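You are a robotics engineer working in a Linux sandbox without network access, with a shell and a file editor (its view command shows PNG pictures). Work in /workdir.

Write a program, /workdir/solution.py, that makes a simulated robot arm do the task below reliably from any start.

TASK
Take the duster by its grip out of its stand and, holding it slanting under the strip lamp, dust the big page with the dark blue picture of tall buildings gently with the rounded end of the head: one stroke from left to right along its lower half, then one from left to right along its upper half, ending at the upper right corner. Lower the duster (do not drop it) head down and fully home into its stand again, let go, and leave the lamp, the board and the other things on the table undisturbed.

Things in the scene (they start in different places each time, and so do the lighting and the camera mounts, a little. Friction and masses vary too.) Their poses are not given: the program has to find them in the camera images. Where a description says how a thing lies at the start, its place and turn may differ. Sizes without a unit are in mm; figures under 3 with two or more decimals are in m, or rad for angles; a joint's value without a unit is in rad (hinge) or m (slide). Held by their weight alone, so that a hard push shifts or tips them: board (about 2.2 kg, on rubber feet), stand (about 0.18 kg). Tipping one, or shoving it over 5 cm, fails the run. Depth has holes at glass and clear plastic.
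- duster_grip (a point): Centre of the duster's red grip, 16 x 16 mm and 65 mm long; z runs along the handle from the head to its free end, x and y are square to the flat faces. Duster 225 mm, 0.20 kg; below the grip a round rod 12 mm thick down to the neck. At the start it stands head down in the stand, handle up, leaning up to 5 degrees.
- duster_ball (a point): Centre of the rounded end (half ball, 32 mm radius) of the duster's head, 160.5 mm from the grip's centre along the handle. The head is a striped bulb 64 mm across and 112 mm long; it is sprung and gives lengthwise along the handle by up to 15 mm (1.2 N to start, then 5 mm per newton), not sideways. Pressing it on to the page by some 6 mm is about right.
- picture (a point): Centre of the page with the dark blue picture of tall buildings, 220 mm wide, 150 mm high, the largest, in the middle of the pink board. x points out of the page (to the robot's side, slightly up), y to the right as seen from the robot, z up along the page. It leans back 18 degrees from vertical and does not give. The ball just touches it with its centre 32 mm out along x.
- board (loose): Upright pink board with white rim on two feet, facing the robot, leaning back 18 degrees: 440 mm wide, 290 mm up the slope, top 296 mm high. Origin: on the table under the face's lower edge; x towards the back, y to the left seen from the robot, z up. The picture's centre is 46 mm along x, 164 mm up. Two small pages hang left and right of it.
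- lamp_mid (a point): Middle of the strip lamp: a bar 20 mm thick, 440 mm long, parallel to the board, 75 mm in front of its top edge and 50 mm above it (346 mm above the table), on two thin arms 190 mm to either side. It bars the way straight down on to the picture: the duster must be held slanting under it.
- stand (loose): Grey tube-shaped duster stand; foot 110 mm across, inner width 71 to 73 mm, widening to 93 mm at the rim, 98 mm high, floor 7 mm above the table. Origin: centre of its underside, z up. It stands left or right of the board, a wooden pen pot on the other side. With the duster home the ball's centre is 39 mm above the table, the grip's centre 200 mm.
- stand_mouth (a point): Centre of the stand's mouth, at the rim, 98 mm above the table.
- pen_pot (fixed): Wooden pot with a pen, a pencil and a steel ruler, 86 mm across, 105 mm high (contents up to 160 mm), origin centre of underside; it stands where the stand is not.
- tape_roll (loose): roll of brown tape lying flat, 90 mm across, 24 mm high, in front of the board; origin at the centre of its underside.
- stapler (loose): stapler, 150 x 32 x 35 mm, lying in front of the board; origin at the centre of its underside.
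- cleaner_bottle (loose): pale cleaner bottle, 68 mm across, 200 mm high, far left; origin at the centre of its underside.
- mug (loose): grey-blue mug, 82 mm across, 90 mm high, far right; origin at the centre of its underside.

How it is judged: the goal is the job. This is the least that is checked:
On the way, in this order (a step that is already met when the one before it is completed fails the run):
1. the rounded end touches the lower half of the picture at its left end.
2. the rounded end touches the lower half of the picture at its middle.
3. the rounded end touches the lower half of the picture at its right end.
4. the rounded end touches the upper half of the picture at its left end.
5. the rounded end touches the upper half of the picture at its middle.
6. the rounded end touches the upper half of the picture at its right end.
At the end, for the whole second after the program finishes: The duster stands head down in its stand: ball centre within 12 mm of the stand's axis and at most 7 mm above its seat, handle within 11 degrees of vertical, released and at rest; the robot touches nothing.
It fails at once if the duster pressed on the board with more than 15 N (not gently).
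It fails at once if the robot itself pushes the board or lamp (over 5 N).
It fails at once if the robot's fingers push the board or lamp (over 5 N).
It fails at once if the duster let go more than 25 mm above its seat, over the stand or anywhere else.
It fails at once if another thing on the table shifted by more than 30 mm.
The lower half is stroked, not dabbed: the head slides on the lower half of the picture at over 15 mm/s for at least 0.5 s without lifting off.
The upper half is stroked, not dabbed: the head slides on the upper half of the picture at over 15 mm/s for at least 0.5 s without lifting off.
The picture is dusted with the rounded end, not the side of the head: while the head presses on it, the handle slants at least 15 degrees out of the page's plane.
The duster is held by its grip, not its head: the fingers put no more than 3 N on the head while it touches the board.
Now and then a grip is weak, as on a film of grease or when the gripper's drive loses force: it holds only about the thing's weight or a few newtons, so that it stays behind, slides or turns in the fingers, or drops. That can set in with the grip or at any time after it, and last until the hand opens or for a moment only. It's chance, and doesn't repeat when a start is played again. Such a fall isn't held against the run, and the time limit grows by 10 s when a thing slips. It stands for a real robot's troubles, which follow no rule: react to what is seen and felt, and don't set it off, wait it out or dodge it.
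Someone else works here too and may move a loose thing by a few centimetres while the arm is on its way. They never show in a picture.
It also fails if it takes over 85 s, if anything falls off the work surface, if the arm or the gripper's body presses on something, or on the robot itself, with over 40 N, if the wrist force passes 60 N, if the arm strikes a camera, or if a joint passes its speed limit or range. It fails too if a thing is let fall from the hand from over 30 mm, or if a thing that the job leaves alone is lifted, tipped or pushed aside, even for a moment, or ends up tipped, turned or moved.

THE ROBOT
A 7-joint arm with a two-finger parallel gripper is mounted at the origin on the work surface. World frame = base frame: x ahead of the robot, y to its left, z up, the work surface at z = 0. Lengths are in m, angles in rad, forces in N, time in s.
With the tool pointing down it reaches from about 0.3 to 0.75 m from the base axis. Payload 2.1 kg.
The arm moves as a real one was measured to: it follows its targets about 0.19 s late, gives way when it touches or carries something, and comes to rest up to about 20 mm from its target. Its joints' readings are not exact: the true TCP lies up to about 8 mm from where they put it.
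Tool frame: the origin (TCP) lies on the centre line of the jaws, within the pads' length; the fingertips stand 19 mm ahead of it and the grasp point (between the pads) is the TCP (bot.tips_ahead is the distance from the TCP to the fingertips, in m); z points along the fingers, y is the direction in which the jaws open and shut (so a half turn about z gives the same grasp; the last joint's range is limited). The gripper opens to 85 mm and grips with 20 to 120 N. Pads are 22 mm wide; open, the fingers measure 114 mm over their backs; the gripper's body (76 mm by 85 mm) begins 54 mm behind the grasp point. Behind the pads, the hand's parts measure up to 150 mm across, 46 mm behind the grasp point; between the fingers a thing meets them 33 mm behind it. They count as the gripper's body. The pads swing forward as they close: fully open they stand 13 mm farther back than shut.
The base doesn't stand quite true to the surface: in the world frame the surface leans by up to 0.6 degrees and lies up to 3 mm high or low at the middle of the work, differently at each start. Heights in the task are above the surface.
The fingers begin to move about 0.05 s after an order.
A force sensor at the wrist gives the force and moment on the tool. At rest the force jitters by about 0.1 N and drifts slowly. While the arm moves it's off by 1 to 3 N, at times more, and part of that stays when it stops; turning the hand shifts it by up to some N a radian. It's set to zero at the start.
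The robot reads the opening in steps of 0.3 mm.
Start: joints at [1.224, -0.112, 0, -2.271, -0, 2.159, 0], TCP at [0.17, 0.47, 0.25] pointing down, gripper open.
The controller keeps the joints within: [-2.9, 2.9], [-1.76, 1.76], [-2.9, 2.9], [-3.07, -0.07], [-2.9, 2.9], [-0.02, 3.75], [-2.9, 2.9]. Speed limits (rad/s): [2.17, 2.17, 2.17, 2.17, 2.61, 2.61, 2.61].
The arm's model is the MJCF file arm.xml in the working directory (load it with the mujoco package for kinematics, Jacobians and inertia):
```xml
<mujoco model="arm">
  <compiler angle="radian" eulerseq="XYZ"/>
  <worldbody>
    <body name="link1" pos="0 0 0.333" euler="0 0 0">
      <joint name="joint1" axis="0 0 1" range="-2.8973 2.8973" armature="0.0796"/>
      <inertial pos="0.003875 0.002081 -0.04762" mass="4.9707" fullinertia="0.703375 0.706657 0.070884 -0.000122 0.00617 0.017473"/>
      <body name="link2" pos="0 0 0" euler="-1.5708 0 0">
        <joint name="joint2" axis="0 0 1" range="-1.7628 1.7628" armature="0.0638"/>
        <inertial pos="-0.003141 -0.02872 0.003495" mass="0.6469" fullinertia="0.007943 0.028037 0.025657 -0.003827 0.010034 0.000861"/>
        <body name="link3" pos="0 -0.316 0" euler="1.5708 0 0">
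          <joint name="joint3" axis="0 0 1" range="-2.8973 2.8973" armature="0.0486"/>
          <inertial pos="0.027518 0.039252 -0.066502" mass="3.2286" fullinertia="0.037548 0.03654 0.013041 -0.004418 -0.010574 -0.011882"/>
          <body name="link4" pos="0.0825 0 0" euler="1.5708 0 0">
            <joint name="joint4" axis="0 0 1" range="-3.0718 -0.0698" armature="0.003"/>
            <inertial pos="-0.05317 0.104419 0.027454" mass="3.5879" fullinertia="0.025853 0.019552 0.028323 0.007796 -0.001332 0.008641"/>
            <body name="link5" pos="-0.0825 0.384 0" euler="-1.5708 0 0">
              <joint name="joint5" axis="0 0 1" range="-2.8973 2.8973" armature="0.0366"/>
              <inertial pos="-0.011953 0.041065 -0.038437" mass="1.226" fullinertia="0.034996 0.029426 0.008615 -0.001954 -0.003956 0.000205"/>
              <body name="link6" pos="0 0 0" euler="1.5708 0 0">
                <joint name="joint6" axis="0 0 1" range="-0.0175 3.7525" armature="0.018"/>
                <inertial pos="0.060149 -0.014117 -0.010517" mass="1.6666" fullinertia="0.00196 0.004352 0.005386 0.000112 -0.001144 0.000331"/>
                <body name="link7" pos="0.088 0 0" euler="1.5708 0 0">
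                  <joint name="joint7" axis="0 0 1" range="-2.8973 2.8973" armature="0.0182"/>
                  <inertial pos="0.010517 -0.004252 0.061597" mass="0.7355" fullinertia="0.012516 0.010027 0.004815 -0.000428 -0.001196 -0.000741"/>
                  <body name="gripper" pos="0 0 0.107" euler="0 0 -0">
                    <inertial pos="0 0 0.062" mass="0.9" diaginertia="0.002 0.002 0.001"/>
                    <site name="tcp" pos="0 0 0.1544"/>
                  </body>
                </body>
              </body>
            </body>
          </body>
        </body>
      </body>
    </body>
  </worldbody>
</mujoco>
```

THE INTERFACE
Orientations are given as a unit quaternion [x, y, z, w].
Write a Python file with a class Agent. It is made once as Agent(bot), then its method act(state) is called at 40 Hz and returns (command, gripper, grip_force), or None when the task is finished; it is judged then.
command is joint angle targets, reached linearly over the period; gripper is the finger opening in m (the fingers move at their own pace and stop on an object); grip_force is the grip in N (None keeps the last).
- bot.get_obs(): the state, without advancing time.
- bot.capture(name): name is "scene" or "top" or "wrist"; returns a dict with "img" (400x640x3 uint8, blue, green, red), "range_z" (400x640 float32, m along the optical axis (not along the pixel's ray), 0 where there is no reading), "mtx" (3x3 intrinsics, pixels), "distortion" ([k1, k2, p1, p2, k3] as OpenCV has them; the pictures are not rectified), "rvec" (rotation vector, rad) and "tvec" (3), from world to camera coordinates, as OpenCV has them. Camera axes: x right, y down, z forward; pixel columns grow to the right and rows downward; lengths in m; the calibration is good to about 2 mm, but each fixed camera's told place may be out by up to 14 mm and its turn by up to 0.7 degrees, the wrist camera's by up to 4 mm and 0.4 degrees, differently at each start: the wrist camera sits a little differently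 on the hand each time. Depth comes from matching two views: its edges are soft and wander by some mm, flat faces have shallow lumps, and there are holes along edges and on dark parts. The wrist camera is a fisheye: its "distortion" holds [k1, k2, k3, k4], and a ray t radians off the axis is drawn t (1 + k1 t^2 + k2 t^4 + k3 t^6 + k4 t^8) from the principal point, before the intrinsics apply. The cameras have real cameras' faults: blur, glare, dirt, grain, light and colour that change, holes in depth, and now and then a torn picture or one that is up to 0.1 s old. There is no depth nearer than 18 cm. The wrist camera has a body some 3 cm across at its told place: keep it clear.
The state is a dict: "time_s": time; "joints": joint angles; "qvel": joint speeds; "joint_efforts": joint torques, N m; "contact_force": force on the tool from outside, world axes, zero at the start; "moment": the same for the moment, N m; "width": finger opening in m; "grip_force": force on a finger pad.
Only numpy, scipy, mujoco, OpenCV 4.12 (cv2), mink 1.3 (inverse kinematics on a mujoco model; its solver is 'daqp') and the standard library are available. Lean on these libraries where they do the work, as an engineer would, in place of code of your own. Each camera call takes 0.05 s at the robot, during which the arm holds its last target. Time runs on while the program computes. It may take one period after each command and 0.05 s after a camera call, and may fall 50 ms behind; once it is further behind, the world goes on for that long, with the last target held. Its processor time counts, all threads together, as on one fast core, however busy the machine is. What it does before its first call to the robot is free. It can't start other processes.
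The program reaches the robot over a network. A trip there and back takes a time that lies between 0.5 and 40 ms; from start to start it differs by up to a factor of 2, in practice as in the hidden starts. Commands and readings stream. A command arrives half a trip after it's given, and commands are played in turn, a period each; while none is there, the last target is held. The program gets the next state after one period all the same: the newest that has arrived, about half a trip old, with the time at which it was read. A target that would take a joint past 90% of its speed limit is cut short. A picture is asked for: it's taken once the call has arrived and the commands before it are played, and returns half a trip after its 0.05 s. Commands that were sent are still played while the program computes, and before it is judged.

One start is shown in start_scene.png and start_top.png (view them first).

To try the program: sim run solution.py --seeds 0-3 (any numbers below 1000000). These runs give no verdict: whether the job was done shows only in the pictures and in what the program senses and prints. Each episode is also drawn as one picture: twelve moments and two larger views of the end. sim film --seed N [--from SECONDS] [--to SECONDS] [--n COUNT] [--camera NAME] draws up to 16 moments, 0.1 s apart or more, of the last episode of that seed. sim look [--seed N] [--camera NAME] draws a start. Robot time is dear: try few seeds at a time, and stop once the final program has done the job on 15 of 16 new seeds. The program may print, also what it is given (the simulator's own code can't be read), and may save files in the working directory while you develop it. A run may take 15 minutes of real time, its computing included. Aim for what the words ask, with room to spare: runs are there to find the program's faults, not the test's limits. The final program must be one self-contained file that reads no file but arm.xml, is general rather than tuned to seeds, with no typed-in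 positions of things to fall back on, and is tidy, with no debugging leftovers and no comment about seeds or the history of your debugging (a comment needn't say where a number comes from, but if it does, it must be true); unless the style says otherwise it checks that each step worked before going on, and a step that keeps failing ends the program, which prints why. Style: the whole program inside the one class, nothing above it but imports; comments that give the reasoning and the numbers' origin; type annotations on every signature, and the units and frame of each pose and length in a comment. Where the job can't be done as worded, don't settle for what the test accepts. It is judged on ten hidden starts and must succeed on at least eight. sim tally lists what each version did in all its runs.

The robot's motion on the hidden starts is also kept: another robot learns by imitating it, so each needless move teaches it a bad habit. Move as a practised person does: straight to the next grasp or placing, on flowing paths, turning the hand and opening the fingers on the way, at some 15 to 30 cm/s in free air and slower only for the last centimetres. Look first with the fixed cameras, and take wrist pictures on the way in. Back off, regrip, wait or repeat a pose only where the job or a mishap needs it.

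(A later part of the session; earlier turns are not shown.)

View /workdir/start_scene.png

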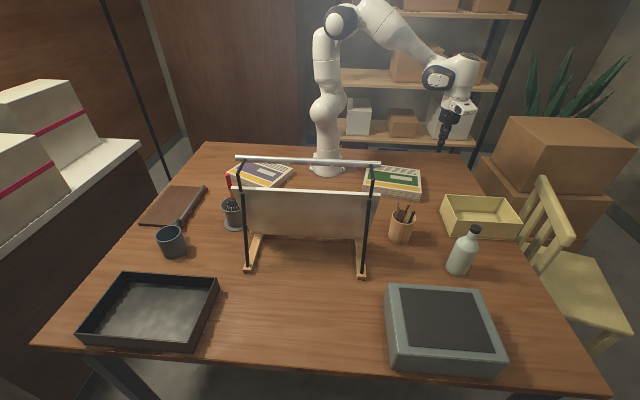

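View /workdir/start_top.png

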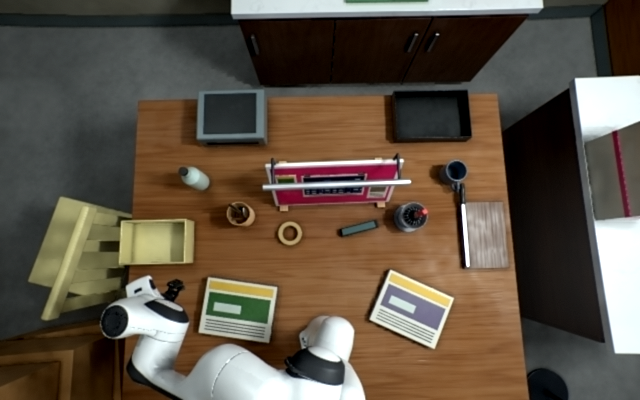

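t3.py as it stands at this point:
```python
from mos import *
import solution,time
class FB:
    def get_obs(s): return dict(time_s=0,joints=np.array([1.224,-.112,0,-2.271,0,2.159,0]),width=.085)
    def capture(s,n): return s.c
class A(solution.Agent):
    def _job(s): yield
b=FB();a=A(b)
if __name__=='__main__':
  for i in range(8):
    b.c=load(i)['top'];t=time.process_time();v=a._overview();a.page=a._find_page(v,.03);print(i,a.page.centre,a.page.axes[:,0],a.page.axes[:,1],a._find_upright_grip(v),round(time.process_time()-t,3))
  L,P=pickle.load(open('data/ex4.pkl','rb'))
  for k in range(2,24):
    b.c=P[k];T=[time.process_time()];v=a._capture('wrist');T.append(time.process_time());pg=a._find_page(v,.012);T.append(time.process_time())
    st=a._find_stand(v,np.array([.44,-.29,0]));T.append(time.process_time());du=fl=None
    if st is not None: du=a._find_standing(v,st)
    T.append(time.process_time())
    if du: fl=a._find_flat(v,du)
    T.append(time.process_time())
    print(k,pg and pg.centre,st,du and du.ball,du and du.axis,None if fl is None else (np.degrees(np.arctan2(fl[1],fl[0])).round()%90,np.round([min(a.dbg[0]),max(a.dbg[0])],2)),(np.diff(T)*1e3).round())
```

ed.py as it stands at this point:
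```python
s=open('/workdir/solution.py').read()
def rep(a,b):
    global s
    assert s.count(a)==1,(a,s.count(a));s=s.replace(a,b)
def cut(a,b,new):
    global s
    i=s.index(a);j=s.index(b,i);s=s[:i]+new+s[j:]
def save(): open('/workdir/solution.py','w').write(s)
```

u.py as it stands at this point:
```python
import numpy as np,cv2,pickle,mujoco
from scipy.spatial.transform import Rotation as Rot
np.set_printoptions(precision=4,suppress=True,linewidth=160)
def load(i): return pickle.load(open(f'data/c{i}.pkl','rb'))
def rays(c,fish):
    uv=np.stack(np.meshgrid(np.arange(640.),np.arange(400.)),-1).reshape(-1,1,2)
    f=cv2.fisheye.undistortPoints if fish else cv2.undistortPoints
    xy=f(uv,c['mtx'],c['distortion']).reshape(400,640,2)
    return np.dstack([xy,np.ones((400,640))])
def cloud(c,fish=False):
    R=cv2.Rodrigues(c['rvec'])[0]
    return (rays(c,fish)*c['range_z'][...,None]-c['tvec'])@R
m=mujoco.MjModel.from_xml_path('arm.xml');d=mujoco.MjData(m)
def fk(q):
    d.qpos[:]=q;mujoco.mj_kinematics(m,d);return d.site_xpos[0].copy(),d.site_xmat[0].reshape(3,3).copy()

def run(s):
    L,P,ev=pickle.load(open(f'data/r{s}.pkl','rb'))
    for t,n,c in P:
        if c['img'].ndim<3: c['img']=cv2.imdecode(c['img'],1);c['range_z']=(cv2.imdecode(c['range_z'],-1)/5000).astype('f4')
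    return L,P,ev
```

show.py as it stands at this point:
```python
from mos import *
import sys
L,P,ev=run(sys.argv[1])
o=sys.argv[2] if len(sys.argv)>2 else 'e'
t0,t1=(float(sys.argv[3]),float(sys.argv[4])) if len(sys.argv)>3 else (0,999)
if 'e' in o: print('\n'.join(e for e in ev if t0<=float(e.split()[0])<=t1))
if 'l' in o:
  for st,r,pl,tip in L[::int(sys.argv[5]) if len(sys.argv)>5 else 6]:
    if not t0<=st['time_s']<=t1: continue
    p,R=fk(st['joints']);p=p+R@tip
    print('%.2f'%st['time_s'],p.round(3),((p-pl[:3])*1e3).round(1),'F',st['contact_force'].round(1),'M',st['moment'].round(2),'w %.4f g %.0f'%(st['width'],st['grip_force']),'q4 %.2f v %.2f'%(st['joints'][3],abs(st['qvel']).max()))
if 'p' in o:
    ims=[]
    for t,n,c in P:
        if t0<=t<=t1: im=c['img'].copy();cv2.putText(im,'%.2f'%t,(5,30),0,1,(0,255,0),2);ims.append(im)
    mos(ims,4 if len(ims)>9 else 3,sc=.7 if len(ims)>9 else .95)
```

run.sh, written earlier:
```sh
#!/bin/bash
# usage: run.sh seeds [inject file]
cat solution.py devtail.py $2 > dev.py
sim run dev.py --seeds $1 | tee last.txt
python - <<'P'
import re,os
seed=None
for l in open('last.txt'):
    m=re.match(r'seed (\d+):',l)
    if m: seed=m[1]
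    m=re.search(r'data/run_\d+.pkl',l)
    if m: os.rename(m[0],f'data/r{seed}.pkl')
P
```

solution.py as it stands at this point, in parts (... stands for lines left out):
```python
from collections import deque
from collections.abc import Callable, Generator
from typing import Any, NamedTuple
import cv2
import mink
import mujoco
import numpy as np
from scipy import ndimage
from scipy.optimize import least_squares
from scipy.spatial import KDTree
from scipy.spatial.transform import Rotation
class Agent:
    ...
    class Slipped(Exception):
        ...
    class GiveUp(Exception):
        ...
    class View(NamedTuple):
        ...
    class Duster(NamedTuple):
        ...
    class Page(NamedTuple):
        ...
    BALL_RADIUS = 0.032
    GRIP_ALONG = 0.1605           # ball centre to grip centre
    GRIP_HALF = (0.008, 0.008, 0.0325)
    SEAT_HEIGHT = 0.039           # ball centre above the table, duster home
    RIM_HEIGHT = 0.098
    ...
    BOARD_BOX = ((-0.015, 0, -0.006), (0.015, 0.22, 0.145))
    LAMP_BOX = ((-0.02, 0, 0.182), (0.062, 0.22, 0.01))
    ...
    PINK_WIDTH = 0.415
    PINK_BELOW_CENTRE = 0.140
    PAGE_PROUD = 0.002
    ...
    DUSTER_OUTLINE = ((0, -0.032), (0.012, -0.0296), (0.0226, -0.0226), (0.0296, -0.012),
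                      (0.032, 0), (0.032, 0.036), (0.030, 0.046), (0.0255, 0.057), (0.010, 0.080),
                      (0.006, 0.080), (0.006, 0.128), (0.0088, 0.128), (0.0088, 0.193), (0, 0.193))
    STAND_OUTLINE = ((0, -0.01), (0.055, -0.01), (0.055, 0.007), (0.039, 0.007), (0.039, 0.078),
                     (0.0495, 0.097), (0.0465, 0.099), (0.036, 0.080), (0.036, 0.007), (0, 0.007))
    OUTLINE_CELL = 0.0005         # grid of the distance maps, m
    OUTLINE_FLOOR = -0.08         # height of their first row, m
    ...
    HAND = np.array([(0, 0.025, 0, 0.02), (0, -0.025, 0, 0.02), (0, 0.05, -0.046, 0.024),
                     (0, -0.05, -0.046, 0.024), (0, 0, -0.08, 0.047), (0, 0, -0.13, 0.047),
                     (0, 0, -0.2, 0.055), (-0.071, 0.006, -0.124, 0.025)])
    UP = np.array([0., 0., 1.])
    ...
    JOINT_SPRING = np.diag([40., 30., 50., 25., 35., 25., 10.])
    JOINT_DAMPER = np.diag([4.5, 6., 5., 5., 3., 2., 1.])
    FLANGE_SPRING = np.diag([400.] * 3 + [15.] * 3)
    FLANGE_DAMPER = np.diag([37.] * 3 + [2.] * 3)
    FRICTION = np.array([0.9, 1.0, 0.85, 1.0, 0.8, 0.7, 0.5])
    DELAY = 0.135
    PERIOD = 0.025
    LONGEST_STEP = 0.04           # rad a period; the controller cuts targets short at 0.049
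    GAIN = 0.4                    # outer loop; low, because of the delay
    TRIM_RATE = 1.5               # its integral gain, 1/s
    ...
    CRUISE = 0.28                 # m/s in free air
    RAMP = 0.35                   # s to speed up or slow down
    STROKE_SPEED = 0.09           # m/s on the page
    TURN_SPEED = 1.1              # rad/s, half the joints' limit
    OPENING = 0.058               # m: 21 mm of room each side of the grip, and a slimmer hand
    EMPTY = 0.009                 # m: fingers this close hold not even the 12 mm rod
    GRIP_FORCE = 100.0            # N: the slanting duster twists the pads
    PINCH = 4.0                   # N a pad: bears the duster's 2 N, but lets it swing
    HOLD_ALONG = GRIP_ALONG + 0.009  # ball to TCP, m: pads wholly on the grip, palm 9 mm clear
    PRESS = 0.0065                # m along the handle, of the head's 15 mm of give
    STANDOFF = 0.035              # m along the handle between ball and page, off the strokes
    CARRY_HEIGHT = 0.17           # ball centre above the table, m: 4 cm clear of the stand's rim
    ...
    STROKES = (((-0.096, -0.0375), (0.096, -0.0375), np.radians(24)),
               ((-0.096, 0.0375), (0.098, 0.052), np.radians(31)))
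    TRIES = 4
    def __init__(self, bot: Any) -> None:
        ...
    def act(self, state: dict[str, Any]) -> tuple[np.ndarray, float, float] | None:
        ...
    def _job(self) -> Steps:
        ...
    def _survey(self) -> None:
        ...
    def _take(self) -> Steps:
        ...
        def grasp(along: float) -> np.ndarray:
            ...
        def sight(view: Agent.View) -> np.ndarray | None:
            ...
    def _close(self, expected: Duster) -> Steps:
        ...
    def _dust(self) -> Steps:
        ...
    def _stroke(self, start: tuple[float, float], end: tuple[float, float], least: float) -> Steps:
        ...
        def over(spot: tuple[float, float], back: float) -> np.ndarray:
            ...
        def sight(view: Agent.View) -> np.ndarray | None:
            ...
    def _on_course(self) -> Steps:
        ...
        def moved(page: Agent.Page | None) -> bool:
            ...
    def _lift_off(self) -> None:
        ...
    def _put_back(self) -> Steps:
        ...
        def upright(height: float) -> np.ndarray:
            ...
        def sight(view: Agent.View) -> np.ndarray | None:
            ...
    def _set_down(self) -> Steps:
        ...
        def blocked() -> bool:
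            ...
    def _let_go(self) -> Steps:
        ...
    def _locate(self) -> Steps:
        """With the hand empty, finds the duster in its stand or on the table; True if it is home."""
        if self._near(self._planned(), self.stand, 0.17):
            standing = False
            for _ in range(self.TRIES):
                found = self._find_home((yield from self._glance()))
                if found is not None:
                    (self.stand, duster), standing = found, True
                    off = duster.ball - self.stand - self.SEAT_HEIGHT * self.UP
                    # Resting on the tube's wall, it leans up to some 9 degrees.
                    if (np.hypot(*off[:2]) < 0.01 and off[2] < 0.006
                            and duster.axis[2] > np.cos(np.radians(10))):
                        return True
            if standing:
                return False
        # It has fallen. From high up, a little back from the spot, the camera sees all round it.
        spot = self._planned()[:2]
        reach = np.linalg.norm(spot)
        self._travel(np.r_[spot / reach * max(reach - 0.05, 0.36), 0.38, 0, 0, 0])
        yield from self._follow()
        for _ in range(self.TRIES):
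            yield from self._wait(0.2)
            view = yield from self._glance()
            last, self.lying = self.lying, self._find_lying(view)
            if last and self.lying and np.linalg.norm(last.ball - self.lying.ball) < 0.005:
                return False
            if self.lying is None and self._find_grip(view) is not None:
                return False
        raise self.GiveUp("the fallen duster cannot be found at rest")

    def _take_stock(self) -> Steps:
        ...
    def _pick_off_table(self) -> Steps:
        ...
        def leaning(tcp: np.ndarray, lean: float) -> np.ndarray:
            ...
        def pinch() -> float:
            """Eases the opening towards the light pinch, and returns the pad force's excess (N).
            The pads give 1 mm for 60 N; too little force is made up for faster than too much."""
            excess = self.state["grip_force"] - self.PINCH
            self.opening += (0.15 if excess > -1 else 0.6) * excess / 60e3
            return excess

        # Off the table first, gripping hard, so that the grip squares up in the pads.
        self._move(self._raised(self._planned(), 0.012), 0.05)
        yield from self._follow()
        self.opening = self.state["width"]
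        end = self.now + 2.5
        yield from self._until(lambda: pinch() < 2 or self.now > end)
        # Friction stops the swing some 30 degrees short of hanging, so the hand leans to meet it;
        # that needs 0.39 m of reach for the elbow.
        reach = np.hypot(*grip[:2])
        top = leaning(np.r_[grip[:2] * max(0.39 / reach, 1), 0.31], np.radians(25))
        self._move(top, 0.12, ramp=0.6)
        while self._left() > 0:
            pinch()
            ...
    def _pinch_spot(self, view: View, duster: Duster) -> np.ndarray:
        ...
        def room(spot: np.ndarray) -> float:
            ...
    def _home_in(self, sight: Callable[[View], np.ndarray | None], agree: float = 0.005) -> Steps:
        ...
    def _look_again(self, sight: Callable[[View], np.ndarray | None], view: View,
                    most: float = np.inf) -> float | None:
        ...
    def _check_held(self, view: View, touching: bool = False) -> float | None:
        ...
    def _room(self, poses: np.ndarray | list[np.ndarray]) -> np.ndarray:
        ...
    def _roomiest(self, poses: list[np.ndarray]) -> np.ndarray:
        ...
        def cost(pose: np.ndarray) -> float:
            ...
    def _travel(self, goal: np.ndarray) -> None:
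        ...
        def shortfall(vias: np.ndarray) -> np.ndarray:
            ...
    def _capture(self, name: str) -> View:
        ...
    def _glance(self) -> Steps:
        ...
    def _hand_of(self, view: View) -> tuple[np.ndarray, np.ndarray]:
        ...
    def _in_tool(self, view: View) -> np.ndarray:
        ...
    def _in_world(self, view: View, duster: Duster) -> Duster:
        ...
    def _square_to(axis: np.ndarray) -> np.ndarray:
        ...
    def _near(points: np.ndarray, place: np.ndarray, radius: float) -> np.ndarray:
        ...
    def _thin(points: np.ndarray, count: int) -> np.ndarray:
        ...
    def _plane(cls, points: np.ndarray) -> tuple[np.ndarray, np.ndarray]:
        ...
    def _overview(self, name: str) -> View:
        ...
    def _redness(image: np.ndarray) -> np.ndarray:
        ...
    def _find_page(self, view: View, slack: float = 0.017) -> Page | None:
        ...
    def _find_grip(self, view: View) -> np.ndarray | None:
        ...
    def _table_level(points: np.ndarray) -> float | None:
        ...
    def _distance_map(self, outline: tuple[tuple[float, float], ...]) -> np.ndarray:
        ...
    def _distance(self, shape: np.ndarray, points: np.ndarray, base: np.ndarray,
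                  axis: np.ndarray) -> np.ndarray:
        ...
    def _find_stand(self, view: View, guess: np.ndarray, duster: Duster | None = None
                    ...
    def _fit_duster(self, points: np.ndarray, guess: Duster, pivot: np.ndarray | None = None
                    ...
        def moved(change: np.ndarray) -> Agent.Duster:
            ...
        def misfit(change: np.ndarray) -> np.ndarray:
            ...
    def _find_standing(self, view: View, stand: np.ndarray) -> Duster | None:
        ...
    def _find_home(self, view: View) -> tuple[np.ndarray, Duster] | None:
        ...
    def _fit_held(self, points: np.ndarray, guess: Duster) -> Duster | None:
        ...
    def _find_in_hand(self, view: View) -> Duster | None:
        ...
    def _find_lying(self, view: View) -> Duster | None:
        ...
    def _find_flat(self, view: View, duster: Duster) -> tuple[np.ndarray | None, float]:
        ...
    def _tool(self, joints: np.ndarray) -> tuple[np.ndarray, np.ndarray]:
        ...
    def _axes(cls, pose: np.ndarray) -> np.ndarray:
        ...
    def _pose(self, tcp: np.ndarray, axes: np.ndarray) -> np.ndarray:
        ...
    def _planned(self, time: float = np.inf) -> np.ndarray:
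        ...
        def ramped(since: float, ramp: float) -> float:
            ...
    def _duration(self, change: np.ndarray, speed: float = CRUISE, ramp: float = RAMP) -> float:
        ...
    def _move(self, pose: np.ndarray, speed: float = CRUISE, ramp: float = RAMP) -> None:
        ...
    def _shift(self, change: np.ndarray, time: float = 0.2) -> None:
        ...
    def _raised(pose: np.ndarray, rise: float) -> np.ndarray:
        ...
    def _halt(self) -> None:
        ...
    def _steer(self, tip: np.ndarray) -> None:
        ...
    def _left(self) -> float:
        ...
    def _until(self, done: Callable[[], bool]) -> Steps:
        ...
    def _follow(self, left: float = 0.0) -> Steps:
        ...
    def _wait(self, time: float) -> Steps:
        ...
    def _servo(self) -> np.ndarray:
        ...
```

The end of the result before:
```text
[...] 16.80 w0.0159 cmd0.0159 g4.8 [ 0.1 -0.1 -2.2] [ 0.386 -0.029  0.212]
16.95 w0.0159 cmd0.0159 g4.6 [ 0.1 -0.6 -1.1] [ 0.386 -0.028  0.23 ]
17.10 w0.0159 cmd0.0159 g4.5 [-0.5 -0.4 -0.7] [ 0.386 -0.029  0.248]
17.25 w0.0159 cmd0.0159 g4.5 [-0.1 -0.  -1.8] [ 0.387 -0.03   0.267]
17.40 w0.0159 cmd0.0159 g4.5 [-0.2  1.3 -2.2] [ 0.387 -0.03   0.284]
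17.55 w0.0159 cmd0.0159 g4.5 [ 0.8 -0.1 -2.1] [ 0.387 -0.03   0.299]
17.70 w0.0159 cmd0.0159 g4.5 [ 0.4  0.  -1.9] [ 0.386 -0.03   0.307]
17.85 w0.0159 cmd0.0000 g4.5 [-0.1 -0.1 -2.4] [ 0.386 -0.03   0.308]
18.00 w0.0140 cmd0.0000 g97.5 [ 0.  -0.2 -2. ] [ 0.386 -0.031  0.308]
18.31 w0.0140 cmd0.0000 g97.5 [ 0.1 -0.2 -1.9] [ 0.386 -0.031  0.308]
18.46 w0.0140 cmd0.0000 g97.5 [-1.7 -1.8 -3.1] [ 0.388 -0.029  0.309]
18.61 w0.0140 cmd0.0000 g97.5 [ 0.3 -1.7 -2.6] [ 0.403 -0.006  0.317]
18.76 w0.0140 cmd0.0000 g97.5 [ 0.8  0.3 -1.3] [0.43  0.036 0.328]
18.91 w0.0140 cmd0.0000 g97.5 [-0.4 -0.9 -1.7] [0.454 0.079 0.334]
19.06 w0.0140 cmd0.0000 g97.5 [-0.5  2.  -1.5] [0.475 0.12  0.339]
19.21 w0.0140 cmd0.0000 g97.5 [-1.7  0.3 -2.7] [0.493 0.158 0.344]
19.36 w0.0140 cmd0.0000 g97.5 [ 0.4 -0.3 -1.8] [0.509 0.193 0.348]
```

```bash
cd /workdir && cat > t11.py <<'E'
from t3 import *
import sys
f=a._fit_duster
def g(p,d,*k):
    r=f(p,d,*k);print('   n',len(p),'from',d.ball,d.axis,'->',r[0].ball,r[0].axis,round(r[1],2));return r
if len(sys.argv)>1: a._fit_duster=g
for s in (32,6):
    L,P,ev=run(s)
    for t,n,c in P:
        if any('_find_lying' in e and abs(float(e.split()[0])-t-.09)<.05 for e in ev):
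            b.c=c;v=a._capture('wrist');print(s,round(t,2),a._find_lying(v))
E
python t11.py v
```

```text
   n 2356 from [0.5537 0.0188 0.0498] [-0.9793  0.0212 -0.2013] -> [0.5571 0.0199 0.0472] [-0.9836  0.0138 -0.1797] 0.83
   n 2239 from [0.5571 0.0199 0.0472] [-0.9836  0.0138 -0.1797] -> [0.5569 0.0201 0.0474] [-0.9835  0.0128 -0.1803] 0.88
   n 2168 from [0.5569 0.0201 0.0474] [-0.9835  0.0128 -0.1803] -> [0.557  0.0202 0.0474] [-0.9832  0.0095 -0.1824] 0.9
32 10.81 Duster(ball=array([0.557 , 0.0202, 0.0474]), axis=array([-0.9832,  0.0095, -0.1824]))
   n 2448 from [0.552  0.0192 0.0495] [-0.9797  0.0187 -0.1996] -> [0.5566 0.0201 0.0472] [-0.9839  0.014  -0.1784] 0.82
   n 2314 from [0.5566 0.0201 0.0472] [-0.9839  0.014  -0.1784] -> [0.5565 0.0202 0.0472] [-0.9838  0.0117 -0.179 ] 0.88
   n 2241 from [0.5565 0.0202 0.0472] [-0.9838  0.0117 -0.179 ] -> [0.5567 0.0199 0.0474] [-0.9835  0.014  -0.1805] 0.89
32 11.12 Duster(ball=array([0.5567, 0.0199, 0.0474]), axis=array([-0.9835,  0.014 , -0.1805]))
   n 1132 from [0.5114 0.0072 0.0385] [-0.9757  0.1686 -0.1396] -> [0.5386 0.0241 0.0451] [-0.9845  0.0388 -0.1711] 0.74
   n 1051 from [0.5386 0.0241 0.0451] [-0.9845  0.0388 -0.1711] -> [0.5401 0.0246 0.0467] [-0.9833  0.0343 -0.1789] 0.8
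   n 968 from [0.5401 0.0246 0.0467] [-0.9833  0.0343 -0.1789] -> [0.5405 0.0248 0.0473] [-0.9828  0.0291 -0.1822] 0.87
32 22.34 Duster(ball=array([0.5405, 0.0248, 0.0473]), axis=array([-0.9828,  0.0291, -0.1822]))
   n 1344 from [0.4993 0.0305 0.0357] [-0.4767 -0.8791 -0.0023] -> [0.4955 0.0283 0.0302] [-0.445  -0.895   0.0301] 0.38
   n 1135 from [0.4955 0.0283 0.0302] [-0.445  -0.895   0.0301] -> [0.4953 0.0281 0.0299] [-0.4436 -0.8955  0.0349] 0.42
   n 962 from [0.4953 0.0281 0.0299] [-0.4436 -0.8955  0.0349] -> [0.4951 0.0281 0.0297] [-0.4366 -0.8989  0.036 ] 0.53
32 22.67 None
   n 1269 from [0.5012 0.0284 0.0355] [-0.4943 -0.8692 -0.0076] -> [0.4946 0.0255 0.0318] [-0.4506 -0.8924  0.0236] 0.4
   n 1091 from [0.4946 0.0255 0.0318] [-0.4506 -0.8924  0.0236] -> [0.4946 0.0257 0.0315] [-0.4479 -0.8937  0.0267] 0.46
   n 923 from [0.4946 0.0257 0.0315] [-0.4479 -0.8937  0.0267] -> [0.4949 0.0256 0.0314] [-0.4474 -0.894   0.0259] 0.55
32 22.98 None
   n 1231 from [0.5063 0.0249 0.0357] [-0.5275 -0.8496 -0.0035] -> [0.4948 0.0237 0.0319] [-0.4639 -0.8856  0.0222] 0.41
   n 1114 from [0.4948 0.0237 0.0319] [-0.4639 -0.8856  0.0222] -> [0.4934 0.0237 0.0306] [-0.4532 -0.8908  0.0312] 0.46
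   n 948 from [0.4934 0.0237 0.0306] [-0.4532 -0.8908  0.0312] -> [0.4934 0.0237 0.0306] [-0.4527 -0.8911  0.0313] 0.54
32 23.3 None
   n 2297 from [ 0.523  -0.0064  0.0516] [-0.9487 -0.2469 -0.1975] -> [ 0.5358 -0.0054  0.051 ] [-0.9537 -0.2392 -0.1824] 0.92
   n 2274 from [ 0.5358 -0.0054  0.051 ] [-0.9537 -0.2392 -0.1824] -> [ 0.5357 -0.0049  0.0512] [-0.9527 -0.2423 -0.1837] 0.91
   n 2244 from [ 0.5357 -0.0049  0.0512] [-0.9527 -0.2423 -0.1837] -> [ 0.5356 -0.0051  0.0511] [-0.9532 -0.2406 -0.183 ] 0.94
6 9.63 Duster(ball=array([ 0.5356, -0.0051,  0.0511]), axis=array([-0.9532, -0.2406, -0.183 ]))
   n 2333 from [ 0.5258 -0.0064  0.0526] [-0.9487 -0.2425 -0.2029] -> [ 0.5352 -0.0067  0.0513] [-0.9546 -0.231  -0.1879] 0.89
   n 2306 from [ 0.5352 -0.0067  0.0513] [-0.9546 -0.231  -0.1879] -> [ 0.5356 -0.0065  0.0515] [-0.9544 -0.2317 -0.188 ] 0.92
   n 2275 from [ 0.5356 -0.0065  0.0515] [-0.9544 -0.2317 -0.188 ] -> [ 0.5357 -0.0066  0.0515] [-0.9545 -0.2313 -0.1882] 0.93
6 9.94 Duster(ball=array([ 0.5357, -0.0066,  0.0515]), axis=array([-0.9545, -0.2313, -0.1882]))
```

```bash
cd /workdir && cat > e4.py <<'E'
from ed import *
cut('''        # It has fallen. From high up''','''        raise self.GiveUp("the fallen duster cannot be found''','''        # It has fallen. From high up, a little back from the spot, the camera sees all round it;
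        # failing that, from farther out and over the lamp, where the hand hides another part.
        spot = self._planned()[:2]
        reach = np.linalg.norm(spot)
        for radius, height in ((reach - 0.05, 0.38), (reach + 0.08, 0.42)):
            self._travel(np.r_[spot / reach * np.clip(radius, 0.36, 0.65), height, 0, 0, 0])
            yield from self._follow()
            for _ in range(self.TRIES):
                yield from self._wait(0.2)
                view = yield from self._glance()
                last, self.lying = self.lying, self._find_lying(view)
                if last and self.lying and np.linalg.norm(last.ball - self.lying.ball) < 0.005:
                    return False
                if self.lying is None and self._find_grip(view) is not None:
                    return False
''')
cut('''            """Eases the opening towards''','''            return excess''','''            """Eases the opening towards the light pinch, and returns the pad force's excess (N).
            The pads give 1 mm for 60 N. If the force fades, a grip caught by its corners is rolling
            on to its flats, 7 mm narrower, and the fingers follow at 6 mm/s."""
            excess = self.state["grip_force"] - self.PINCH
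            self.opening += 0.15 * excess / 60e3 if excess > -0.5 else -0.006 * self.PERIOD
''')
save()
E
python e4.py; ./run.sh 32 inj.py;  python - <<'E'
from u import *
L,P,ev=run(32)
print([e[:90] for e in ev if 'pinch' in e or 'lying' in e or '==' in e or 'in_hand' in e])
t0=[float(e.split()[0]) for e in ev if 'pinch' in e][0]
for st,r,p,tip in L:
    t=st['time_s']
    if t0+1.8<t<t0+9 and int(t*40)%5==0 and r: print('%.2f w%.4f cmd%.4f g%.1f'%(t,st['width'],r[1],st['grip_force']),st['contact_force'].round(1),fk(st['joints'])[0].round(3))
E
```

```text
seed 32: ran (53.41 s, 0.26 s of it while the program computed)
  peaks (forces smoothed over 0.04 s; joint_speed as a share of its limit): {'wrist_N': 5.01, 'joint_speed': 0.6}
  printed:
    Slip at 8.4 s: the duster has moved in the fingers
    Slip at 20.5 s: the fingers are empty
    data/run_220345172.pkl t=51.8 strokes 2
seed 32 drawn, picture: /workdir/pics/film_45_32.png
1 run
['0.17 == _take', '2.82 == _close', '4.52 == _stroke', '8.36 _find_in_hand Duster(ball=array([-0.0587, -0.0014,  0.1954]), axis=array([ 0.2207,  0', '8.36 == _take_stock', '9.26 == _locate', '10.90 _find_lying Duster(ball=array([0.557 , 0.0202, 0.0473]), axis=array([-0.9832,  0.009', '11.22 _find_lying Duster(ball=array([0.5569, 0.0202, 0.0473]), axis=array([-0.9835,  0.012', '11.22 == _pick_off_table', '12.67 _pinch_spot [0.3834 0.0288 0.0269]', '14.57 == _close', '20.54 == _take_stock', '21.14 == _locate', '22.37 _find_lying Duster(ball=array([0.53  , 0.0134, 0.0488]), axis=array([-0.9773,  0.085', '22.68 _find_lying None', '23.00 _find_lying Duster(ball=array([0.5303, 0.0129, 0.0491]), axis=array([-0.9768,  0.088', '23.32 _find_lying Duster(ball=array([0.53  , 0.0133, 0.049 ]), axis=array([-0.9774,  0.083', '23.32 == _pick_off_table', '24.72 _pinch_spot [0.3695 0.0303 0.0268]', '26.59 == _close', '31.39 _find_in_hand Duster(ball=array([-0.0327,  0.001 ,  0.1714]), axis=array([ 0.1379, -', '31.39 == _put_back', '34.84 == _let_go',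 '35.69 == _locate', '35.82 == _take', '36.82 == _close', '38.47 == _stroke', '42.93 == _stroke', '46.90 == _put_back', '50.87 == _let_go', '51.72 == _locate']
14.52 w0.0320 cmd0.0320 g0.0 [ 0.  -0.  -0.1] [0.384 0.029 0.028]
14.64 w0.0320 cmd0.0000 g0.0 [-0.5  0.1 -0.3] [0.383 0.029 0.026]
14.77 w0.0183 cmd0.0000 g68.2 [-0.7 -0.3  3.9] [0.384 0.029 0.026]
14.89 w0.0168 cmd0.0000 g97.4 [-0.9  0.3  2.8] [0.384 0.029 0.027]
15.02 w0.0168 cmd0.0000 g97.4 [-0.6 -0.1 -0.5] [0.384 0.029 0.027]
15.14 w0.0168 cmd0.0000 g97.5 [ 0.1  0.2 -1.2] [0.385 0.029 0.029]
15.27 w0.0168 cmd0.0000 g97.5 [-0.3  0.2 -1.7] [0.384 0.029 0.032]
15.39 w0.0168 cmd0.0000 g97.6 [ 0.   0.  -1.8] [0.384 0.029 0.036]
15.52 w0.0168 cmd0.0175 g97.6 [-0.2 -0.1 -1.6] [0.384 0.029 0.038]
15.64 w0.0177 cmd0.0185 g69.1 [-0.2  0.  -2.2] [0.385 0.029 0.038]
15.77 w0.0187 cmd0.0192 g49.8 [-0.2  0.1 -1.8] [0.385 0.029 0.038]
15.89 w0.0193 cmd0.0196 g38.0 [-0.1 -0.  -1.9] [0.385 0.029 0.038]
16.02 w0.0199 cmd0.0200 g29.8 [-0.2  0.  -2.3] [0.385 0.029 0.038]
16.14 w0.0202 cmd0.0203 g24.0 [-0.   0.1 -2.2] [0.385 0.029 0.038]
16.27 w0.0205 cmd0.0205 g19.7 [-0.3 -0.1 -2.1] [0.385 0.029 0.038]
16.39 w0.0205 cmd0.0207 g15.5 [-0.2 -0.  -1.7] [0.385 0.029 0.038]
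16.52 w0.0208 cmd0.0208 g13.2 [-0.1  0.1 -1.6] [0.385 0.029 0.038]
16.64 w0.0208 cmd0.0209 g11.5 [-0.   0.2 -1.6] [0.385 0.029 0.038]
16.77 w0.0208 cmd0.0210 g10.1 [-0.   0.1 -1.4] [0.385 0.029 0.038]
16.89 w0.0211 cmd0.0210 g9.1 [-0.3  0.4 -1.3] [0.385 0.029 0.038]
17.02 w0.0211 cmd0.0211 g8.2 [-0.3 -0.1 -1.3] [0.385 0.029 0.038]
17.14 w0.0211 cmd0.0211 g7.5 [-0.2  0.4 -1. ] [0.385 0.029 0.038]
17.27 w0.0211 cmd0.0212 g6.9 [-0.2  0.2 -1.1] [0.385 0.029 0.039]
17.39 w0.0211 cmd0.0212 g6.5 [ 0.  -0.  -1.3] [0.385 0.029 0.039]
17.52 w0.0211 cmd0.0212 g6.1 [ 0.2  0.2 -1.2] [0.385 0.029 0.039]
17.64 w0.0211 cmd0.0213 g5.8 [-0.1  0.2 -0.9] [0.385 0.029 0.039]
17.77 w0.0211 cmd0.0213 g5.4 [ 0.2  0.1 -1.1] [0.385 0.029 0.039]
17.89 w0.0215 cmd0.0213 g5.0 [-0.3 -0.1 -1.5] [0.384 0.029 0.041]
18.02 w0.0215 cmd0.0213 g4.3 [-0.  -0.8 -1.3] [0.382 0.028 0.047]
18.14 w0.0215 cmd0.0212 g3.3 [-0.6  0.9 -1.7] [0.382 0.029 0.058]
18.27 w0.0211 cmd0.0204 g3.4 [-0.4  0.3 -1.2] [0.382 0.029 0.072]
18.39 w0.0205 cmd0.0204 g7.2 [-0.3 -0.5 -2.1] [0.383 0.029 0.087]
18.52 w0.0205 cmd0.0203 g3.1 [-0.1 -0.7 -1.1] [0.383 0.028 0.101]
18.64 w0.0202 cmd0.0196 g0.0 [ 0.6  0.2 -0.8] [0.384 0.028 0.116]
18.77 w0.0196 cmd0.0188 g0.0 [ 0.1 -0.3  0. ] [0.385 0.028 0.132]
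18.89 w0.0187 cmd0.0181 g0.0 [0.8 0.3 0. ] [0.385 0.028 0.147]
19.02 w0.0180 cmd0.0173 g0.0 [-0.2  0.4 -1.3] [0.385 0.028 0.162]
19.14 w0.0171 cmd0.0166 g0.0 [-0.   0.3 -0.8] [0.385 0.028 0.176]
19.27 w0.0165 cmd0.0158 g0.0 [-0.5  0.8 -0.6] [0.386 0.028 0.191]
19.39 w0.0159 cmd0.0151 g0.0 [1.1 0.6 0.5] [0.386 0.029 0.206]
19.52 w0.0149 cmd0.0143 g0.0 [-0.2 -0.3  0.3] [0.387 0.029 0.221]
19.64 w0.0143 cmd0.0136 g0.0 [-0.3 -0.9  0.1] [0.386 0.029 0.235]
19.77 w0.0134 cmd0.0128 g0.0 [-1.2 -0.3  0.4] [0.386 0.029 0.25 ]
19.89 w0.0128 cmd0.0121 g0.0 [-0.7 -0.2 -0.5] [0.387 0.029 0.265]
20.02 w0.0121 cmd0.0113 g0.0 [-0.1 -0.3  0.9] [0.387 0.029 0.281]
20.14 w0.0112 cmd0.0106 g0.0 [-0.5 -0.2  0.6] [0.388 0.029 0.295]
20.27 w0.0106 cmd0.0098 g0.0 [-0.4  0.1  0.7] [0.388 0.029 0.305]
20.39 w0.0096 cmd0.0091 g0.0 [-0.2 -0.5  0.5] [0.388 0.029 0.309]
20.52 w0.0090 cmd0.0000 g0.0 [-0.5 -0.  -0. ] [0.388 0.029 0.31 ]
20.64 w0.0000 cmd0.0000 g0.0 [-0.3  0.   0.1] [0.388 0.029 0.31 ]
20.77 w0.0000 cmd0.0580 g0.0 [-0.7 -0.1  0.2] [0.388 0.029 0.31 ]
20.89 w0.0072 cmd0.0580 g0.0 [-0.2 -0.3  0.1] [0.388 0.029 0.309]
21.02 w0.0258 cmd0.0580 g0.0 [-0.5 -0.   0.3] [0.388 0.029 0.309]
21.14 w0.0445 cmd0.0580 g0.0 [-0.3  0.   0.1] [0.388 0.029 0.309]
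21.27 w0.0578 cmd0.0580 g0.0 [-0.5 -0.1  0. ] [0.388 0.029 0.309]
21.39 w0.0578 cmd0.0580 g0.0 [-1.  -0.3 -1.5] [0.387 0.029 0.309]
21.52 w0.0578 cmd0.0580 g0.0 [-0.1 -0.6 -1.5] [0.382 0.031 0.317]
21.64 w0.0578 cmd0.0580 g0.0 [0.8 0.7 0.4] [0.377 0.031 0.334]
```

```bash
cd /workdir && cat > e5.py <<'E'
from ed import *
cut('''            """Eases the opening towards''','''            return excess''','''            """Eases the opening towards the light pinch, and returns the pad force's excess (N).
            The pads give 1 mm for 60 N; a fading force is made up for at once, at 6 mm/s."""
            excess = self.state["grip_force"] - self.PINCH
            self.opening += 0.15 * excess / 60e3 if excess > -0.5 else -0.006 * self.PERIOD
''')
rep('''        # Friction stops the swing''','''        if self.state["width"] > 0.0185:
            # Caught by its corners it would slide out: roll it towards a flat and lay it down again.
            self.opening = 0.0
            rolled = Rotation.from_rotvec(0.4 * duster.axis).as_matrix() @ axes
            self._move(self._pose(self._planned()[:3], rolled), 0.05)
            yield from self._follow()
            self.held, self.opening = None, 0.032
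            yield from self._wait(0.3)
            self._move(above, 0.12)
            return
        # Friction stops the swing''')
save()
E
python e5.py; ./run.sh 32 inj.py;  python - <<'E'
from u import *
L,P,ev=run(32)
print([e[:90] for e in ev if 'pinch' in e or 'lying' in e or '==' in e or 'in_hand' in e])
E
sim tally | tail -4
```

```text
seed 32: ran (53.94 s, 0.23 s of it while the program computed)
  peaks (forces smoothed over 0.04 s; joint_speed as a share of its limit): {'wrist_N': 5.17, 'joint_speed': 0.6}
  printed:
    Slip at 8.4 s: the duster has moved in the fingers
    data/run_220663201.pkl t=52.4 strokes 2
seed 32 drawn, picture: /workdir/pics/film_46_32.png
1 run
['0.17 == _take', '2.82 == _close', '4.52 == _stroke', '8.36 _find_in_hand Duster(ball=array([-0.0587, -0.0014,  0.1954]), axis=array([ 0.2207,  0', '8.36 == _take_stock', '9.26 == _locate', '10.90 _find_lying Duster(ball=array([0.557 , 0.0202, 0.0473]), axis=array([-0.9832,  0.009', '11.22 _find_lying Duster(ball=array([0.5569, 0.0202, 0.0473]), axis=array([-0.9835,  0.012', '11.22 == _pick_off_table', '12.67 _pinch_spot [0.3834 0.0288 0.0269]', '14.57 == _close', '18.87 == _locate', '21.24 _find_lying None', '21.56 _find_lying None', '21.88 _find_lying None', '22.19 _find_lying None', '23.34 _find_lying Duster(ball=array([0.5535, 0.0043, 0.049 ]), axis=array([-0.9781,  0.054', '23.67 _find_lying Duster(ball=array([0.5531, 0.0047, 0.0488]), axis=array([-0.9784,  0.047', '23.67 == _pick_off_table', '25.23 _pinch_spot [0.3923 0.0158 0.0269]', '27.08 == _close', '31.90 _find_in_hand Duster(ball=array([-0.0272,  0.0011,  0.1708]), axis=array([ 0.11  , -', '31.90 == _put_back', '35.63 == _let_go', '36.48 == _locate', '36.60 == _take', '37.34 == _close', '38.96 == _stroke', '43.47 == _stroke', '47.47 == _put_back', '51.42 == _let_go', '52.27 == _locate']
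version 18, dev.py: 1 runs, on seeds 32; peak wrist force 5 N, highest fall 83 mm, largest shift of a thing to be left alone 15 mm
version 19, dev.py: 1 runs, on seeds 32; peak wrist force 5 N, highest fall 83 mm, largest shift of a thing to be left alone 18 mm
version 20, dev.py: 1 runs, on seeds 32; peak wrist force 5 N, highest fall 83 mm, largest shift of a thing to be left alone 15 mm
The program as it stands hasn't run.
```

```bash
cd /workdir && sim run solution.py --seeds 100-103
```

```text
seed 100: ran (19.3 s)
  peaks (forces smoothed over 0.04 s; joint_speed as a share of its limit): {'wrist_N': 5.98, 'joint_speed': 0.64}
seed 101: ran (20.26 s)
  peaks (forces smoothed over 0.04 s; joint_speed as a share of its limit): {'wrist_N': 4.83, 'joint_speed': 0.55}
seed 102: ran (21.07 s)
  peaks (forces smoothed over 0.04 s; joint_speed as a share of its limit): {'wrist_N': 6.08, 'joint_speed': 0.62}
seed 103: ran (18.84 s)
  peaks (forces smoothed over 0.04 s; joint_speed as a share of its limit): {'wrist_N': 5.78, 'joint_speed': 0.58}
seed 100 drawn, picture: /workdir/pics/film_50_100.png
seed 101 drawn, picture: /workdir/pics/film_50_101.png
seed 102 drawn, picture: /workdir/pics/film_50_102.png
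seed 103 drawn, picture: /workdir/pics/film_50_103.png
4 run
```

View /workdir/pics/film_50_102.png

```bash
cd /workdir && sim run solution.py --seeds 104-109
```

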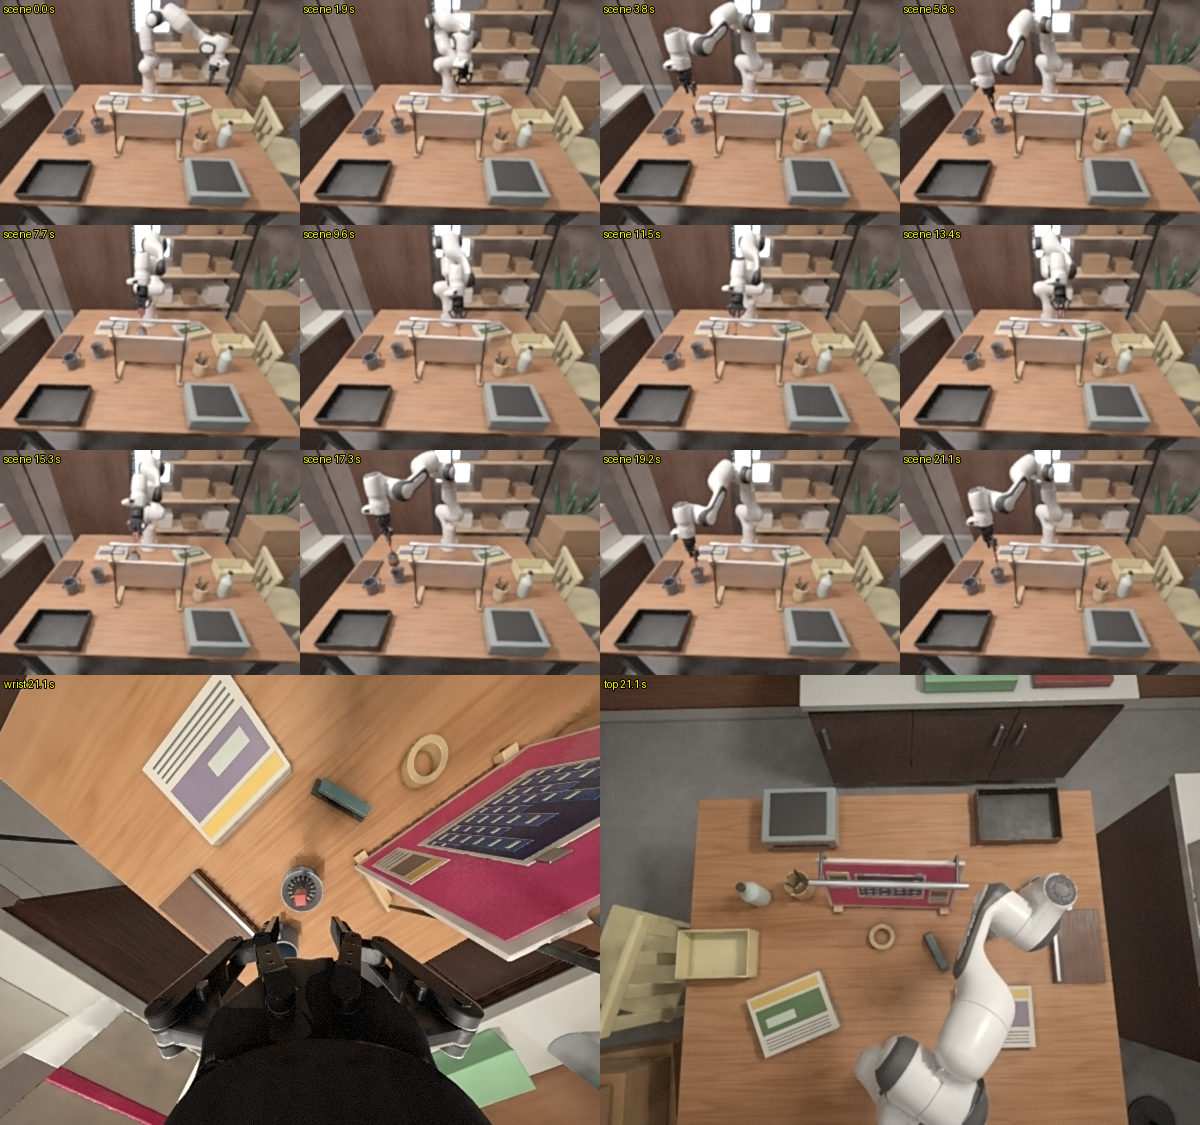

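```text
seed 104: ran (21.02 s)
  peaks (forces smoothed over 0.04 s; joint_speed as a share of its limit): {'wrist_N': 5.55, 'joint_speed': 0.61}
seed 105: ran (10.2 s)
  peaks (forces smoothed over 0.04 s; joint_speed as a share of its limit): {'wrist_N': 49.21, 'joint_speed': 0.56}
  printed:
    Stopped: the wrist camera does not show the board
seed 106: ran (19.57 s)
  peaks (forces smoothed over 0.04 s; joint_speed as a share of its limit): {'wrist_N': 5.14, 'joint_speed': 0.53}
seed 107: ran (21.34 s)
  peaks (forces smoothed over 0.04 s; joint_speed as a share of its limit): {'wrist_N': 5.56, 'joint_speed': 0.55}
seed 108: ran (17.66 s)
  peaks (forces smoothed over 0.04 s; joint_speed as a share of its limit): {'wrist_N': 6.52, 'joint_speed': 0.48}
seed 109: ran (20.34 s)
  peaks (forces smoothed over 0.04 s; joint_speed as a share of its limit): {'wrist_N': 5.99, 'joint_speed': 0.64}
seed 104 drawn, picture: /workdir/pics/film_56_104.png
seed 105 drawn, picture: /workdir/pics/film_56_105.png
seed 106 drawn, picture: /workdir/pics/film_56_106.png
seed 107 drawn, picture: /workdir/pics/film_56_107.png
seed 108 drawn, picture: /workdir/pics/film_56_108.png
seed 109 drawn, picture: /workdir/pics/film_56_109.png
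6 run
```

View /workdir/pics/film_56_105.png

```bash
cd /workdir && ./run.sh 105; python show.py 105 e | cut -c1-170; python show.py 105 p 0 11 1
```

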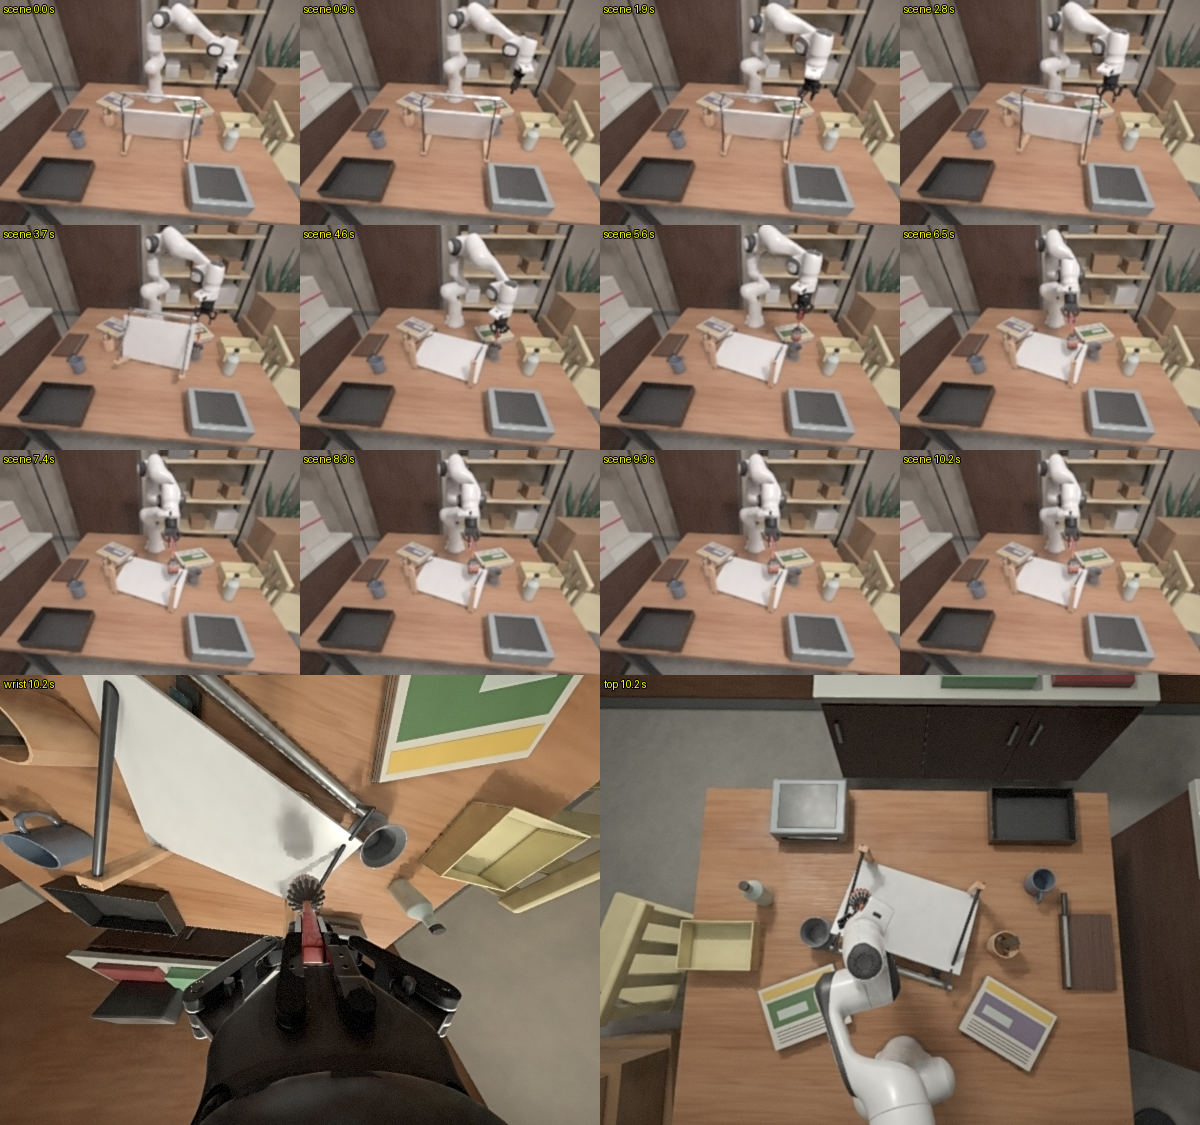

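```text
seed 105: ran (10.13 s, 0.12 s of it while the program computed)
  peaks (forces smoothed over 0.04 s; joint_speed as a share of its limit): {'wrist_N': 46.57, 'joint_speed': 0.6}
  printed:
    Stopped: the wrist camera does not show the board
    data/run_221236986.pkl t=8.8 strokes 0
seed 105 drawn, picture: /workdir/pics/film_57_105.png
1 run
0.16 _find_page [0.5562 0.0621 0.1779] [-0.9471  0.0655  0.3143]
0.16 _find_grip [0.5454 0.1842 0.2169]
0.16 == _take
0.16 _move [ 0.5517  0.276   0.3465  0.      0.     -0.064 ] room -0.017
0.16 _move [ 0.5517  0.276   0.2715  0.      0.     -0.064 ] room -0.047
1.99 _find_stand None
1.99 _find_grip [0.42   0.3018 0.2363]
1.99 _find_stand [0.4172 0.3029 0.0049]
1.99 _find_standing Duster(ball=array([0.4196, 0.3027, 0.045 ]), axis=array([-0.0286,  0.0029,  0.9996]))
1.99 _find_page [0.5571 0.0425 0.177 ] [-0.9538  0.0608  0.2943]
1.99 _find_flat (array([ 0.0029,  1.    , -0.0029]), np.float64(1.5880035691480796))
1.99 _look_again 0.14151161448125094
2.26 _find_stand [0.4146 0.3011 0.0064]
2.26 _find_standing Duster(ball=array([0.4188, 0.3012, 0.0443]), axis=array([-0.0231,  0.0038,  0.9997]))
2.26 _find_flat (array([0.3455, 0.9384, 0.0044]), np.float64(0.8831646880055541))
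2.26 _look_again 0.0015657925036175414
2.26 _move [ 0.4149  0.3018  0.2138 -0.0166 -0.0164 -0.9817] room 0.076
3.42 _find_stand [0.4179 0.3074 0.0056]
3.42 _find_standing Duster(ball=array([0.4176, 0.3081, 0.0462]), axis=array([-0.0022, -0.0041,  1.    ]))
3.42 _find_flat (array([-0.0041,  1.    ,  0.0041]), np.float64(1.0484334110209383))
3.42 _look_again 0.006367647695602534
3.42 == _close
4.57 _move [ 0.4176  0.3081  0.1772  0.002  -0.0042 -0.6316] room 0.086
5.05 _check_held 0.0 [-0.0041 -0.0042  0.1582] [ 0.0265  0.0071 -0.9996]
5.05 == _stroke
5.05 _move [ 0.5169  0.1352  0.1743  0.     -0.4689  0.    ] room 0.023
5.67 _check_held 0.0 [-0.0016 -0.0046  0.1576] [-0.0066  0.0112 -0.9999]
5.67 _find_page None None
5.67 _look_again None
5.92 _check_held 0.0 [-0.0024 -0.0043  0.1577] [ 0.0045  0.007  -1.    ]
5.92 _find_page None None
5.92 _look_again None
6.19 _check_held 0.0 [-0.0023 -0.0042  0.1578] [ 0.0024  0.0058 -1.    ]
6.19 _find_page None None
6.19 _look_again None
6.45 _check_held 0.0 [-0.0022 -0.0044  0.1575] [ 0.0015  0.0109 -0.9999]
6.45 _find_page None None
6.45 _look_again None
6.73 _check_held 0.0 [-0.0025 -0.0041  0.1575] [ 0.0058  0.0022 -1.    ]
6.73 _find_page None None
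6.73 _look_again None
7.00 _check_held 0.0 [-0.0023 -0.0044  0.1576] [ 0.0009  0.0078 -1.    ]
7.00 _find_page None None
7.00 _look_again None
7.26 _check_held 0.0 [-0.0021 -0.0045  0.1576] [-0.0032  0.0102 -0.9999]
7.26 _find_page None None
7.26 _look_again None
7.55 _check_held 0.0 [-0.0022 -0.0046  0.1575] [ 0.0014  0.012  -0.9999]
7.55 _find_page None None
7.55 _look_again None
7.81 _check_held 0.0 [-0.0022 -0.0047  0.1575] [-0.0007  0.0138 -0.9999]
7.81 _find_page None None
7.81 _look_again None
8.07 _check_held 0.0 [-0.0023 -0.0046  0.1576] [ 0.002   0.0113 -0.9999]
8.07 _find_page None None
8.07 _look_again None
8.36 _check_held 0.0 [-0.0025 -0.0044  0.1577] [ 0.0036  0.009  -1.    ]
8.36 _find_page None None
8.36 _look_again None
8.62 _check_held 0.0 [-0.0026 -0.0043  0.1577] [ 0.0058  0.0077 -1.    ]
8.62 _find_page None None
8.62 _look_again None
```

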